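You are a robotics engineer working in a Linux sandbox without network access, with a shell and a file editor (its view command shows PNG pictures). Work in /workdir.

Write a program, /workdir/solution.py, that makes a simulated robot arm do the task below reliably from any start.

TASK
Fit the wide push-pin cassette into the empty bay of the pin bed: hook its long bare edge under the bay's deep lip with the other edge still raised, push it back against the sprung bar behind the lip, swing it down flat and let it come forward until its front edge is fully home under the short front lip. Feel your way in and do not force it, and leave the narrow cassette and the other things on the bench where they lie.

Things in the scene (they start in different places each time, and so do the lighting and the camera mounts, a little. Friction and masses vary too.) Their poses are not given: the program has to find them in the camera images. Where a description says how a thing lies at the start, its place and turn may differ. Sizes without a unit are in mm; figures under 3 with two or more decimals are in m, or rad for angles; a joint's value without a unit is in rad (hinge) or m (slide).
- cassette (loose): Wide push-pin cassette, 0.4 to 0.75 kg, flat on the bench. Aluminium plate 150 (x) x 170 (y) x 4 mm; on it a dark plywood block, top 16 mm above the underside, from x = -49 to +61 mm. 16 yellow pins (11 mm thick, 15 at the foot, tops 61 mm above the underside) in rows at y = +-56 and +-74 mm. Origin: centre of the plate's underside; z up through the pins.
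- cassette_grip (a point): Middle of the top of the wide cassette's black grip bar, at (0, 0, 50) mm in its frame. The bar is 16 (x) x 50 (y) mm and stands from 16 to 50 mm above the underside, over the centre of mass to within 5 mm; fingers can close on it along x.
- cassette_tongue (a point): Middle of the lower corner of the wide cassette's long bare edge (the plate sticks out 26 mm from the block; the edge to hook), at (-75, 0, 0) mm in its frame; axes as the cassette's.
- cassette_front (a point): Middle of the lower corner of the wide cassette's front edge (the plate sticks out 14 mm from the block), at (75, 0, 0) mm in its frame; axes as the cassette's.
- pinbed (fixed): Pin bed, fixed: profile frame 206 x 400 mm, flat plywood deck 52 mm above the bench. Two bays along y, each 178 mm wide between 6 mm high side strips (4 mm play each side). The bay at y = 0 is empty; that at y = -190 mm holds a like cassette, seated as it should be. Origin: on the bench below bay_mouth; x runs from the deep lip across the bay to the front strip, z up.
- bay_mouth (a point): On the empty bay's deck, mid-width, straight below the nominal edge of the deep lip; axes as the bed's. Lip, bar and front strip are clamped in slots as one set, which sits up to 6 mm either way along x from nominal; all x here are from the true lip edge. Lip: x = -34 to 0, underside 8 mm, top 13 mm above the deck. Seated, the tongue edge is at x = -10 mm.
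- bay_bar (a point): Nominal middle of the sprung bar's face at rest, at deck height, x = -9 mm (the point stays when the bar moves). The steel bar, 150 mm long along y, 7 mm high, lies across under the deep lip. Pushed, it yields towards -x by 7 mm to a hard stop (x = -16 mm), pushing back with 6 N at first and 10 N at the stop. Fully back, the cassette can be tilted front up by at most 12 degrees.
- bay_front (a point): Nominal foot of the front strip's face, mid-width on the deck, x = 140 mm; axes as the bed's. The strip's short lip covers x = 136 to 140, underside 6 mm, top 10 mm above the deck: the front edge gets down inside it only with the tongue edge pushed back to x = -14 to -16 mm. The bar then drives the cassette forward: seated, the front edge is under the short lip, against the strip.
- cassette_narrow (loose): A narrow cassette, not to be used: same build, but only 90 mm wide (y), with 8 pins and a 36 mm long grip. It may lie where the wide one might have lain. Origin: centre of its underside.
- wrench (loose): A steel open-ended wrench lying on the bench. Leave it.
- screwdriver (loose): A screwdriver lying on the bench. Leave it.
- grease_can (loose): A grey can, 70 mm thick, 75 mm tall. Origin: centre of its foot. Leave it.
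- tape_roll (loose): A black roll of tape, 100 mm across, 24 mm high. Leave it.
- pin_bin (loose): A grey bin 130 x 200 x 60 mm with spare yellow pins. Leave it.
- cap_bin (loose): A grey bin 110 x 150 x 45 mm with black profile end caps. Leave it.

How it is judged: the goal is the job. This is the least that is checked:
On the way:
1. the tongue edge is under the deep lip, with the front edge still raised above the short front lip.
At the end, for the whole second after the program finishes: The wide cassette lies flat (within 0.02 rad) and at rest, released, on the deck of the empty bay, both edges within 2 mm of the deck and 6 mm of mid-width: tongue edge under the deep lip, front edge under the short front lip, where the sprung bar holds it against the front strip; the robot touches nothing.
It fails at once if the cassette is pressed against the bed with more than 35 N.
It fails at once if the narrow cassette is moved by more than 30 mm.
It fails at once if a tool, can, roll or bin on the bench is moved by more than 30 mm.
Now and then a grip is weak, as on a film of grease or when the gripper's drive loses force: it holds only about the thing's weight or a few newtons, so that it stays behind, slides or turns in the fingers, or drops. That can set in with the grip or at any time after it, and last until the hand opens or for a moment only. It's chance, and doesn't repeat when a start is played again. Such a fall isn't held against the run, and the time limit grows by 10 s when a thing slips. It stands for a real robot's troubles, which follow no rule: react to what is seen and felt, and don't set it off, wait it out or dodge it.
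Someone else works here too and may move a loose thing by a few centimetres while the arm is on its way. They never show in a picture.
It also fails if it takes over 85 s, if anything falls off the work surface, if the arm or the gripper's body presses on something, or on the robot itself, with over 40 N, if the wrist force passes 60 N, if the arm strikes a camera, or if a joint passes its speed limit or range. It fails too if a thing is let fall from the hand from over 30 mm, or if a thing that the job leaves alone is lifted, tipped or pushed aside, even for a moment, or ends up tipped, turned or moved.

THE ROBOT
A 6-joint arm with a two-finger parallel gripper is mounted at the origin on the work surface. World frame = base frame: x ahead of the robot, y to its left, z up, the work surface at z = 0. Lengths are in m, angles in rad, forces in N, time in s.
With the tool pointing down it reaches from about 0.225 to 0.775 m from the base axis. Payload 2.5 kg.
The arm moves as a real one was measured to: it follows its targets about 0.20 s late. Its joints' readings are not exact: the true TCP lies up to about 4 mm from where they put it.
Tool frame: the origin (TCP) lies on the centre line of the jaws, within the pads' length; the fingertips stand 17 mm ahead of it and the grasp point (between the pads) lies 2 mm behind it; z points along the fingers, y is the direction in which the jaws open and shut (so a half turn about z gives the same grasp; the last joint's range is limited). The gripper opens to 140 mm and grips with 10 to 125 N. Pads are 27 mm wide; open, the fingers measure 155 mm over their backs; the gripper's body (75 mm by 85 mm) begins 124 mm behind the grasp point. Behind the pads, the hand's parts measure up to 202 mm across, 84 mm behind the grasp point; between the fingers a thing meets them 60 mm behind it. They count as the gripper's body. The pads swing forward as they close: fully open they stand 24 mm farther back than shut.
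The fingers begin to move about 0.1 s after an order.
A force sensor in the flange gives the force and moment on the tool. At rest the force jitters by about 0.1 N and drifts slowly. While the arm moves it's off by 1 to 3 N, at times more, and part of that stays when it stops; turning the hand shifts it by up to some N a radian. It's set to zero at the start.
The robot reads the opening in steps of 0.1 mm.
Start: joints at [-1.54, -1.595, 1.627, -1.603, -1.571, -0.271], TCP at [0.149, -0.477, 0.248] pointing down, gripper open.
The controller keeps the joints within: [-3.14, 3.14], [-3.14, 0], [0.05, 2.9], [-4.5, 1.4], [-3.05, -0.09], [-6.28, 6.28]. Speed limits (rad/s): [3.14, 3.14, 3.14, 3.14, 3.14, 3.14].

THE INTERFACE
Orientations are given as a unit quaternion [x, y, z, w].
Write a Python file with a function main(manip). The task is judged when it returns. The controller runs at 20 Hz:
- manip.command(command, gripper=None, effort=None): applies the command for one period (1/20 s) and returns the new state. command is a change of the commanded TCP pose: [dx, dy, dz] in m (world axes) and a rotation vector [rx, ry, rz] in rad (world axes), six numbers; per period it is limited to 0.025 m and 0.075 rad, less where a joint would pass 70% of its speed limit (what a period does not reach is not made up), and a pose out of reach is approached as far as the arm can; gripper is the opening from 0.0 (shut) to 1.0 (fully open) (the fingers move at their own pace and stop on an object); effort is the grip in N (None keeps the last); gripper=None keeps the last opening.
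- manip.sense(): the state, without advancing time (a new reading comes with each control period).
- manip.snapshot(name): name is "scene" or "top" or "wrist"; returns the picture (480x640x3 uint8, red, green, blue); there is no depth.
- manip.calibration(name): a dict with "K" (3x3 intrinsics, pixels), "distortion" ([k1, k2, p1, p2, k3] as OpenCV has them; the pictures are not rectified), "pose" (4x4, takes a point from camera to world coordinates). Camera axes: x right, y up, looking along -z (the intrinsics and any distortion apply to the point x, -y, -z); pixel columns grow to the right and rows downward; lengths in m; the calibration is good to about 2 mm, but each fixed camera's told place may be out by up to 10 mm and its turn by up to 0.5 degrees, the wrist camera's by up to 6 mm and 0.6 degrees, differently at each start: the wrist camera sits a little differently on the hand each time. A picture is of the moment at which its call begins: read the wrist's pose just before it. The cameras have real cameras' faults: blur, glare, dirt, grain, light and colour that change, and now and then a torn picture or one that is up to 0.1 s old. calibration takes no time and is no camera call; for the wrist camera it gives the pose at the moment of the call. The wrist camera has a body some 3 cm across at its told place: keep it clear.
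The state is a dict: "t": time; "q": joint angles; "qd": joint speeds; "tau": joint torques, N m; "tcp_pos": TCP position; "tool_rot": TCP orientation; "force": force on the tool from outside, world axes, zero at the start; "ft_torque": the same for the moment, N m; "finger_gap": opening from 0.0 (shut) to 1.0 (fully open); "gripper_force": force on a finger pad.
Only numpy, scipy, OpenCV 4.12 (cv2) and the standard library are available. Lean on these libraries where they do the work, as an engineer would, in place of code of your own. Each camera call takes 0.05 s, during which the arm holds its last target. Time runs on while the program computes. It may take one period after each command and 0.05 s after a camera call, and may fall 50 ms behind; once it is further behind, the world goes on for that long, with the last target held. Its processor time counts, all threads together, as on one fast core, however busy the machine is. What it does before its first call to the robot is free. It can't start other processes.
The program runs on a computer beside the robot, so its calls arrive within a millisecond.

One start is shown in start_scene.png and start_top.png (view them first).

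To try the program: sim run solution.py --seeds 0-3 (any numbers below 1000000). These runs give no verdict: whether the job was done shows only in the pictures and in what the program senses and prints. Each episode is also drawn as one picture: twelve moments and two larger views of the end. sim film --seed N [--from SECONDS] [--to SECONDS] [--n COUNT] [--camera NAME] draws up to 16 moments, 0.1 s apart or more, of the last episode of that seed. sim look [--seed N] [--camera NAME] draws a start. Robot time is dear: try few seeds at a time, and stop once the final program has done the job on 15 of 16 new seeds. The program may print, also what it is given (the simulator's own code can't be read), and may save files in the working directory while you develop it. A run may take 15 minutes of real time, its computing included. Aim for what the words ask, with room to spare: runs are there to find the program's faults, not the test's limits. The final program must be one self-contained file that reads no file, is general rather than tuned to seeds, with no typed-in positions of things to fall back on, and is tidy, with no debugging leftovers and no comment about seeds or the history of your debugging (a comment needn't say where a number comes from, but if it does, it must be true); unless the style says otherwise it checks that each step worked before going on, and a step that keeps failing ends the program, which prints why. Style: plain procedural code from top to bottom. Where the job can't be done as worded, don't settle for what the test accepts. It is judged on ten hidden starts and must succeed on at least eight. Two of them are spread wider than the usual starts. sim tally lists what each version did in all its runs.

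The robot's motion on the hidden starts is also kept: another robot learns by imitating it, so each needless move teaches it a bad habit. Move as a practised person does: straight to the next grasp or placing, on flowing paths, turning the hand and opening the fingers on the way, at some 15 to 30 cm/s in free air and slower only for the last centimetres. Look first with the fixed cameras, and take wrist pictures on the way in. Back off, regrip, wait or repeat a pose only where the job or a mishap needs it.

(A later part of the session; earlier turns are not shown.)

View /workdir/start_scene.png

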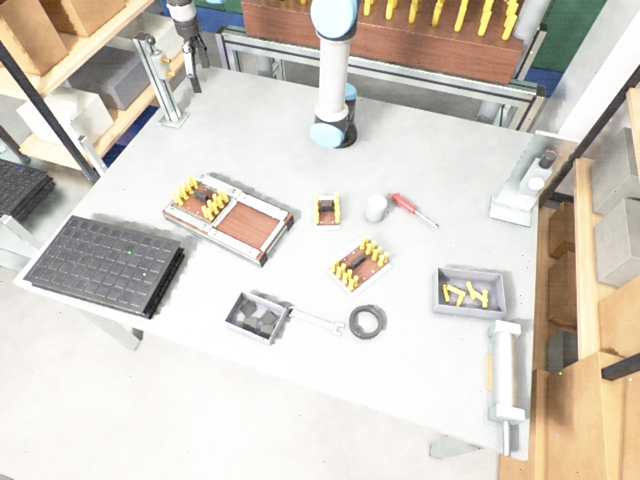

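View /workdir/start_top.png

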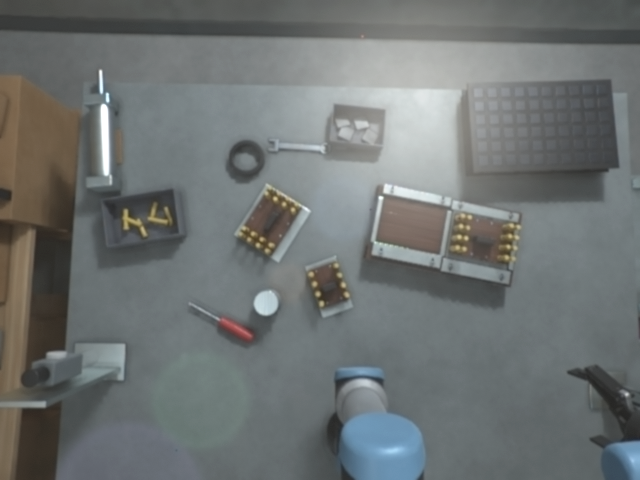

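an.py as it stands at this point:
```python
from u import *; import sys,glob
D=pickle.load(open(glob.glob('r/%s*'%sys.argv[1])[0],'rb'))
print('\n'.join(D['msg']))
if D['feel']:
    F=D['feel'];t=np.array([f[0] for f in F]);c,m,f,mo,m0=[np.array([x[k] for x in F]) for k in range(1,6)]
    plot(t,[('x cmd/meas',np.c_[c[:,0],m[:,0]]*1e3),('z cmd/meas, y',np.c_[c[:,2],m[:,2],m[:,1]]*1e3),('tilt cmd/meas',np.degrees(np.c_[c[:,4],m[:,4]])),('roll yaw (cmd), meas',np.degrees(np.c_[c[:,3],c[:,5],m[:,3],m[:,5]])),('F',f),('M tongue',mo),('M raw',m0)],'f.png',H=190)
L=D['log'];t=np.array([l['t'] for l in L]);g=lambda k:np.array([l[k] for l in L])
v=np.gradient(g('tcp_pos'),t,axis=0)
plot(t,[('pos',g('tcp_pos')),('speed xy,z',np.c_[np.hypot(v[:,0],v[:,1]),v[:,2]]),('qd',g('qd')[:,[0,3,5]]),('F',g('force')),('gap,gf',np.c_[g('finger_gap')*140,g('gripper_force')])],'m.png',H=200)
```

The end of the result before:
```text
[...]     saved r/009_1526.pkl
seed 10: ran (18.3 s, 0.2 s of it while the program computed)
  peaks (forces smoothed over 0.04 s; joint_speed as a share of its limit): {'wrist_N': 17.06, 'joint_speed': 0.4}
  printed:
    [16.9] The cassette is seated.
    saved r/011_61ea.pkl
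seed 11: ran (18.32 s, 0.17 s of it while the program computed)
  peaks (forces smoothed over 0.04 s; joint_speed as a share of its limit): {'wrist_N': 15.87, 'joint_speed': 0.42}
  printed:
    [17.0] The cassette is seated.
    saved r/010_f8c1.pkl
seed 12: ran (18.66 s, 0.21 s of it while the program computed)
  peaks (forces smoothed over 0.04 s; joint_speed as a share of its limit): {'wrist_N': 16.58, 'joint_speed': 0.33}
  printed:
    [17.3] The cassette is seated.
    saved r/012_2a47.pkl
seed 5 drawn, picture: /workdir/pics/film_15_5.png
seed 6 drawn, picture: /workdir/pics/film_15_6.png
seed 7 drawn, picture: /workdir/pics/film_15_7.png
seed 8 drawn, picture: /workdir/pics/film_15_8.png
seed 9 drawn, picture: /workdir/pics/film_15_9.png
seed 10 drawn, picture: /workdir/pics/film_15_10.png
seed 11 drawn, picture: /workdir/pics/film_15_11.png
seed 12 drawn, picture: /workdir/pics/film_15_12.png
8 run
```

```bash
cd /workdir; for k in 005 006 007 009 010 011 012; do echo == $k; python3 an.py $k | grep -v -e watch -e touched; done; python3 an.py 008 | head -40
cat > ends.py <<'E'
import cv2,sys,numpy as np
I=[]
for f in sys.argv[1:]:
    im=cv2.imread(f)[675:,130:470].copy();cv2.putText(im,f.split('_')[-1][:-4],(5,20),0,.7,(0,0,255),2);I.append(im)
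while len(I)%6: I.append(I[0]*0)
cv2.imwrite('e.png',np.vstack([np.hstack(I[i:i+6]) for i in range(0,len(I),6)]))
E
python3 ends.py pics/film_15_*.png pics/film_7_*.png
```

View /workdir/m.png

View /workdir/e.png

```text
== 005
0.00 survey 0.8778962 [0.84, 0.53]
0.00 [553.82, -3.99, 0.0, 0.0, 0.0, 35.21] [457.1, -276.83, 52.0, 0.0, 0.0, -5.37]
2.62 hand 1.500
2.62 sight 0.823 [556.52, -10.9, -6.17, -0.04, 0.08, 36.83] 0.23829168
2.87 hand 1.500
2.87 sight 0.757 [556.91, -10.28, -6.03, 0.02, 0.19, 36.45] 0.21216595
3.12 hand 3.250
3.12 sight 0.875 [557.16, -10.15, -4.48, 0.05, 0.1, 36.14] 0.2368639
3.37 sight 0.957 [557.21, -9.82, -5.07, 0.08, 0.07, 36.01] 0.23952633
3.62 sight 0.930 [557.3, -9.75, -5.2, 0.07, 0.07, 36.01] 0.24450722
4.42 grip 0.904 [-0.07, 0.0, 39.53, -179.97, -0.0, -90.0] [0.03, 0.27, 46.28, -180.0, -0.11, -90.26] 0.012
6.67 bay 161 93 60 [458.79, -285.68, 51.86, 0.01, 0.0, -5.22]
6.92 bay 143 82 54 [458.8, -285.29, 51.95, 0.0, -0.0, -5.13]
8.77 touch [0.6 1.2 4.9] [ 6.600e+00  3.000e-01 -5.000e-01  1.000e+00  1.188e+02 -1.000e-01]
11.12 stop [14.6  0.3  1.1] [-16.8   0.3   0.6   0.4 123.6   0.8]
13.52 swung [12.3  2.2  7.2] 3.406 [-16.9   0.3   0.8   0.1 -12.4   0.8]
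15.47 sight 0.913 [523.93, -290.66, 53.48, -0.04, 0.32, -5.13] 0.21842492
15.47 seated? [-9.7  0.5  1.9 -0.7 -5.6  0. ]
15.47 PRINT The cassette is seated.
== 006
0.00 survey 0.92132294 [0.8, 0.53, 0.39]
0.00 [485.67, 254.21, 0.0, 0.0, 0.0, 47.29] [376.03, -301.31, 52.0, 0.0, 0.0, -6.11]
3.29 hand -8.500
3.29 sight 0.884 [481.09, 249.95, -1.19, 0.02, 0.14, 48.85] 0.22273646
3.54 hand 0.250
3.54 sight 0.974 [484.73, 253.32, -0.93, 0.04, 0.15, 48.6] 0.21869075
3.79 hand 0.750
3.79 sight 0.985 [487.92, 256.44, -0.82, 0.04, 0.09, 48.39] 0.22547762
4.04 sight 0.945 [488.06, 256.41, -0.37, 0.09, 0.12, 48.42] 0.22738466
4.29 sight 0.932 [488.29, 256.37, -0.62, 0.07, 0.15, 48.41] 0.22367726
5.04 grip 0.988 [-0.14, -0.0, 39.44, -179.97, 0.0, -90.0] [0.18, -1.42, 41.87, 179.98, -0.08, -90.46] 0.012
8.39 bay 166 93 73 [373.87, -300.31, 51.59, 0.0, -0.0, -5.76]
8.64 bay 143 82 61 [373.61, -300.08, 52.0, 0.01, -0.0, -5.79]
10.49 touch [0.3 1.6 5.2] [ 6.800e+00  3.000e-01 -3.000e-01  8.000e-01  1.193e+02 -1.000e-01]
12.84 stop [14.5  1.8  1.5] [-17.    0.4   0.9   0.5 123.8   0.8]
15.29 swung [11.8  3.1  7.4] 3.243 [-17.    0.3   1.1   0.1 -13.8   0.7]
17.24 sight 0.981 [438.22, -305.33, 53.26, 0.36, 0.56, -5.8] 0.18145058
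17.24 seated? [-10.2   1.3   2.    6.3  -9.7  -0.2]
17.24 PRINT The cassette is seated.
== 007
0.00 survey 0.8893309 [0.84, 0.55, 0.42, 0.38]
0.00 [566.58, 193.95, 0.0, 0.0, 0.0, -122.29] [422.69, -238.5, 52.0, 0.0, 0.0, 6.34]
3.22 hand -1.500
3.22 sight 0.943 [562.8, 197.3, -3.57, -0.02, -0.06, -121.45] 0.18143272
3.47 hand -1.750
3.47 sight 0.958 [572.17, 210.37, -2.89, 0.0, -0.16, -121.57] 0.18723215
3.72 hand -4.500
3.72 sight 0.979 [572.27, 210.45, -1.45, -0.04, -0.14, -121.77] 0.20646109
3.97 sight 0.972 [572.48, 210.59, -1.31, -0.02, -0.1, -121.77] 0.20993473
4.22 sight 0.966 [572.53, 210.78, -1.56, -0.06, -0.13, -121.85] 0.2072806
4.47 sight 0.944 [572.66, 210.83, -1.33, -0.02, -0.16, -121.8] 0.1781951
5.22 grip 0.977 [-0.09, 0.0, 39.57, 179.97, 0.0, 90.0] [0.05, 0.55, 41.68, -179.97, 0.2, 89.71] 0.012
8.32 bay 61 42 13 [421.04, -235.49, 52.0, 0.0, -0.0, 6.06]
8.57 bay 76 63 13 [421.69, -237.81, 52.01, 0.0, 0.0, 6.23]
8.82 bay 107 70 37 [421.79, -237.62, 52.01, -0.0, 0.0, 6.37]
10.57 touch [0.5 1.2 4.3] [ 6.70e+00  4.00e-01  4.00e-01  1.10e+00  1.19e+02 -1.00e-01]
12.97 stop [15.3  0.8  1.4] [-17.2   0.4   1.5   0.5 123.9   1.2]
15.62 swung [12.3  4.4  8.5] 4.130 [-17.1   0.4   1.7   0.2 -19.8   1.2]
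17.57 sight 0.944 [485.8, -230.48, 52.96, -0.06, 0.53, 6.53] 0.2203416
17.57 seated? [-10.6  -0.2   1.7  -1.1  -9.2   2.8]
17.57 PRINT The cassette is seated.
== 009
0.00 survey 0.8395864 [0.79, 0.52, 0.47]
0.00 [461.81, 408.42, 0.0, 0.0, 0.0, -162.71] [416.98, -263.9, 52.0, 0.0, 0.0, 6.02]
3.81 hand 2.500
3.81 sight 0.929 [430.93, 390.09, -2.72, 0.01, -0.04, -161.66] 0.12095757
4.06 hand 5.000
4.06 sight 0.974 [432.34, 390.95, -2.07, 0.04, -0.1, -161.72] 0.13906421
4.31 hand 6.000
4.31 sight 0.972 [433.65, 391.36, -1.84, 0.11, -0.11, -161.87] 0.12492359
4.56 sight 0.943 [433.71, 391.24, -1.14, 0.08, -0.11, -161.87] 0.13520958
4.81 sight 0.962 [433.63, 391.5, -1.05, 0.09, -0.1, -161.79] 0.12887022
5.06 sight 0.923 [433.47, 391.74, -1.54, 0.09, -0.12, -161.75] 0.11468198
5.76 grip 0.931 [0.14, -0.0, 39.41, -179.99, -0.0, 90.0] [-0.36, -2.19, 41.47, -179.87, 0.1, 89.77] 0.012
9.56 bay 59 42 16 [405.91, -269.78, 52.0, 0.0, -0.0, 6.47]
9.81 bay 81 64 16 [405.96, -271.11, 52.01, 0.0, 0.0, 6.7]
10.06 bay 108 71 37 [405.87, -271.36, 52.02, -0.0, 0.0, 6.75]
11.81 touch [0.8 1.9 3. ] [ 6.700e+00  5.000e-01  4.000e-01  1.300e+00  1.191e+02 -1.000e-01]
14.16 stop [15.2  0.2  2.4] [-16.7   0.3   1.3   0.3 124.1  -1.5]
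16.66 swung [11.9  4.   9.8] 5.900 [-16.7   0.3   1.4   0.1 -15.3  -2.3]
18.61 sight 0.920 [469.8, -264.12, 52.75, -0.22, 0.81, 6.6] 0.16401446
18.61 seated? [-10.7  -0.1   1.8  -3.8 -14.1  -2.5]
18.61 PRINT The cassette is seated.
== 010
0.00 survey 0.6815333 [0.74, 0.53, 0.51]
0.00 [421.7, 135.99, 0.0, 0.0, 0.0, 129.79] [398.15, -296.95, 52.0, 0.0, 0.0, -10.65]
2.67 hand 2.250
2.67 sight 0.982 [435.4, 138.87, -4.38, 0.02, -0.03, 129.79] 0.0116399685
2.92 hand 2.000
2.92 sight 0.960 [435.68, 138.99, -4.87, 0.04, -0.09, 129.81] 0.14334291
3.17 hand 2.750
3.17 sight 0.950 [435.89, 139.32, -3.64, -0.04, -0.11, 130.29] 0.13120322
3.42 sight 0.962 [435.92, 138.79, -4.01, 0.0, -0.19, 129.94] 0.11583717
3.67 sight 0.951 [435.97, 138.62, -4.21, -0.02, -0.17, 129.98] 0.11336371
4.47 grip 0.963 [0.06, 0.0, 39.55, -179.98, 0.0, 90.0] [0.04, 0.47, 44.25, -179.97, 0.25, 89.71] 0.012
7.82 bay 35 29 6 [404.59, -303.0, 52.0, 0.0, -0.0, -10.99]
8.07 bay 47 34 13 [404.26, -303.48, 52.0, 0.0, -0.0, -11.0]
8.32 bay 74 37 37 [404.46, -303.34, 52.01, -0.0, -0.0, -10.81]
10.17 touch [0.7 2.2 4.3] [  6.8   0.3  -0.3   0.6 119.4  -0. ]
12.52 stop [14.2  0.2  0.2] [-1.66e+01  1.00e-01  1.00e+00 -1.00e-01  1.24e+02  6.00e-01]
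15.02 swung [12.4  2.9  6.7] 3.057 [-16.7   0.2   1.2  -0.2 -15.1   0.6]
16.97 sight 0.901 [468.48, -315.57, 52.84, 0.09, 0.14, -10.68] 0.16309136
16.97 seated? [-9.8 -0.2  1.   1.6 -2.4  2.3]
16.97 PRINT The cassette is seated.
== 011
0.00 survey 0.8421375 [0.83, 0.55, 0.4]
0.00 [597.36, 26.16, 0.0, 0.0, 0.0, 129.79] [476.33, -293.11, 52.0, 0.0, 0.0, -8.26]
2.70 hand 0.250
2.70 sight 0.916 [603.27, 20.43, -6.22, 0.03, 0.03, 131.32] 0.14713477
2.95 hand -2.750
2.95 sight 0.969 [602.59, 21.77, -5.75, 0.04, 0.03, 131.37] 0.15136456
3.20 hand -0.250
3.20 sight 0.980 [603.52, 21.26, -5.7, 0.02, 0.05, 131.34] 0.15032837
3.45 sight 0.966 [603.36, 21.57, -5.75, 0.01, 0.01, 131.35] 0.15643357
3.70 sight 0.962 [603.24, 21.73, -5.68, -0.0, 0.04, 131.36] 0.14968312
4.50 grip 0.994 [0.33, -0.0, 39.48, -179.97, -0.0, 90.0] [-0.03, -3.57, 45.82, -179.93, 0.03, 89.59] 0.012
7.90 bay 63 50 13 [476.26, -303.59, 52.01, -0.0, 0.0, -7.89]
8.15 bay 109 66 0 [478.53, -283.72, 52.01, -0.0, 0.0, -7.8]
8.40 bay 106 69 37 [475.81, -302.78, 52.02, -0.0, -0.0, -7.64]
10.20 touch [0.6 1.8 4.4] [ 6.700e+00  4.000e-01 -1.000e-01  1.000e+00  1.189e+02 -1.000e-01]
12.50 stop [14.6 -0.8  1.5] [-1.620e+01  1.000e-01  1.100e+00 -0.000e+00  1.239e+02 -2.000e+00]
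15.00 swung [10.1  2.8  7.8] 3.906 [-16.2   0.3   1.3  -0.1 -15.2  -3.1]
16.95 sight 0.963 [539.54, -311.46, 52.94, 0.03, 1.03, -7.64] 0.19013116
16.95 seated? [-10.7  -0.1   2.3   0.4 -18.    0. ]
16.95 PRINT The cassette is seated.
== 012
0.00 survey 0.9203483 [0.82, 0.56, 0.39]
0.00 [576.73, 12.83, 0.0, 0.0, 0.0, 159.79] [427.32, -256.63, 52.0, 0.0, 0.0, -7.59]
2.66 hand -0.500
2.66 sight 0.934 [576.85, 3.59, 0.72, 0.04, 0.04, 160.9] 0.21514508
2.91 hand -0.500
2.91 sight 0.950 [576.82, 3.6, 0.33, 0.02, -0.01, 160.74] 0.22312833
3.16 hand 2.250
3.16 sight 0.962 [576.49, 3.71, 0.45, 0.01, -0.04, 160.7] 0.21062261
3.41 sight 0.974 [576.27, 3.81, 1.06, -0.03, -0.06, 160.67] 0.22478561
3.66 sight 0.955 [576.15, 3.82, -2.01, -0.0, -0.06, 160.66] 0.21451464
4.41 grip 0.938 [0.04, -0.0, 39.47, 180.0, 0.0, 90.0] [-0.07, -0.21, 39.25, -179.95, 0.05, 89.87] 0.012
8.06 bay 84 71 13 [426.23, -266.56, 52.01, -0.0, 0.0, -6.93]
8.31 bay 80 67 13 [426.1, -266.29, 52.01, -0.0, 0.0, -7.15]
8.56 bay 107 70 37 [426.09, -266.1, 52.01, 0.0, 0.0, -7.21]
10.36 touch [0.9 2.5 4.5] [  6.9   0.3   0.2   0.7 119.5  -0. ]
12.71 stop [14.4  0.4  0.5] [-1.640e+01  1.000e-01  1.600e+00 -1.000e-01  1.242e+02 -1.200e+00]
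15.36 swung [12.3  2.9  6.7] 3.361 [-16.4   0.2   1.7  -0.2 -19.2  -1.9]
17.31 sight 0.915 [490.12, -275.19, 52.73, -0.46, 0.84, -7.09] 0.17172548
17.31 seated? [-10.3  -1.1   1.8  -8.1 -14.6   2.1]
17.31 PRINT The cassette is seated.
0.00 survey 0.8814932 [0.83, 0.54, 0.36]
0.00 [527.14, 348.96, 0.0, 0.0, 0.0, -139.58] [396.5, -236.72, 52.0, 0.0, 0.0, -2.58]
3.50 hand 2.000
3.50 sight 0.781 [531.12, 350.98, 1.87, 0.02, -0.02, -138.14] 0.03225086
3.75 hand 2.000
3.75 sight 0.825 [531.68, 351.0, 0.02, -0.03, -0.08, -138.19] 0.092394456
4.00 hand 2.000
4.00 sight 0.866 [532.1, 350.59, 2.09, -0.02, -0.02, -138.39] 0.083426714
4.25 sight 0.874 [531.99, 350.44, 2.45, 0.01, -0.04, -138.5] 0.13481861
4.50 sight 0.881 [532.08, 350.38, 2.52, 0.01, -0.08, -138.53] 0.14264941
5.35 grip 0.867 [-0.06, -0.0, 39.47, 179.98, -0.0, 90.0] [0.02, -0.2, 37.53, -179.95, 0.06, 89.72] 0.012
5.60 PRINT Mishap at 5.6 s: the grip is too weak to lift with.
5.85 watch 0.935 [-0.07, 0.9, -19.18, 0.85, -0.19, 0.28]
6.40 sight 0.878 [532.46, 350.13, 0.36, 0.35, -0.4, -138.48] 0.14109698
6.50 sight 0.850 [532.47, 350.43, 0.19, 0.04, -0.06, -138.53] 0.13706398
6.75 sight 0.869 [532.42, 350.45, 0.17, 0.03, -0.06, -138.43] 0.12886392
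7.00 sight 0.867 [532.31, 350.45, -0.0, 0.02, -0.06, -138.44] 0.15166609
7.85 grip 0.838 [-0.06, -0.0, 39.5, 179.99, 0.0, 90.0] [0.05, 0.05, 39.46, -179.94, 0.08, 89.75] 0.012
8.20 watch 0.869 [-0.05, 0.66, 0.4, 0.75, -0.2, 0.31]
8.45 watch 0.870 [-0.2, 0.65, 0.21, 0.78, -0.18, 0.25]
8.70 watch 0.913 [-0.16, 0.58, -0.0, 0.7, -0.21, 0.27]
9.15 watch 0.952 [-0.19, -0.1, -0.41, 0.02, -0.22, 0.26]
9.60 watch 0.915 [-0.08, 0.11, -0.91, 0.17, -0.2, 0.33]
10.05 watch 0.947 [-0.19, -0.05, -1.52, 0.02, -0.1, 0.31]
10.50 watch 0.973 [-0.29, -0.12, -1.36, -0.07, -0.07, 0.18]
10.95 watch 0.984 [-0.38, -0.05, -1.22, -0.02, 0.03, 0.15]
11.20 watch 0.978 [-0.39, 0.16, -1.14, 0.18, 0.01, 0.16]
11.20 bay 60 47 13 [395.61, -236.17, 52.01, -0.0, 0.0, -2.76]
11.45 watch 0.978 [-0.36, 0.15, -1.19, 0.17, 0.0, 0.17]
11.45 bay 78 65 13 [395.57, -237.06, 52.01, -0.0, 0.0, -2.62]
11.70 watch 0.995 [-0.33, 0.11, -1.33, 0.16, -0.03, 0.17]
11.70 bay 109 72 37 [395.53, -236.84, 52.01, -0.01, -0.0, -2.59]
11.90 watch 0.973 [-0.34, 0.09, -1.38, 0.16, -0.01, 0.19]
12.20 watch 0.978 [-0.35, 0.12, -1.42, 0.17, -0.03, 0.13]
13.40 touch [0.7 1.2 3.1] [ 6.600e+00  4.000e-01  9.000e-01  1.100e+00  1.189e+02 -1.000e-01]
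13.40 watch 0.967 [-0.61, 0.04, -1.59, 0.04, 0.21, 0.02]
13.40 touched [  6.7   0.3   1.8   0.  120.   -0. ] 0.000
15.75 stop [14.7  0.7  1.6] [-16.8   0.2   1.8   0.3 123.9   0.6]
18.40 swung [11.8  3.2  8.7] 4.729 [-16.7   0.3   2.    0.1 -19.6   0.6]
20.35 sight 0.940 [459.76, -240.2, 51.63, -0.37, 0.85, -2.5] 0.16680022
```

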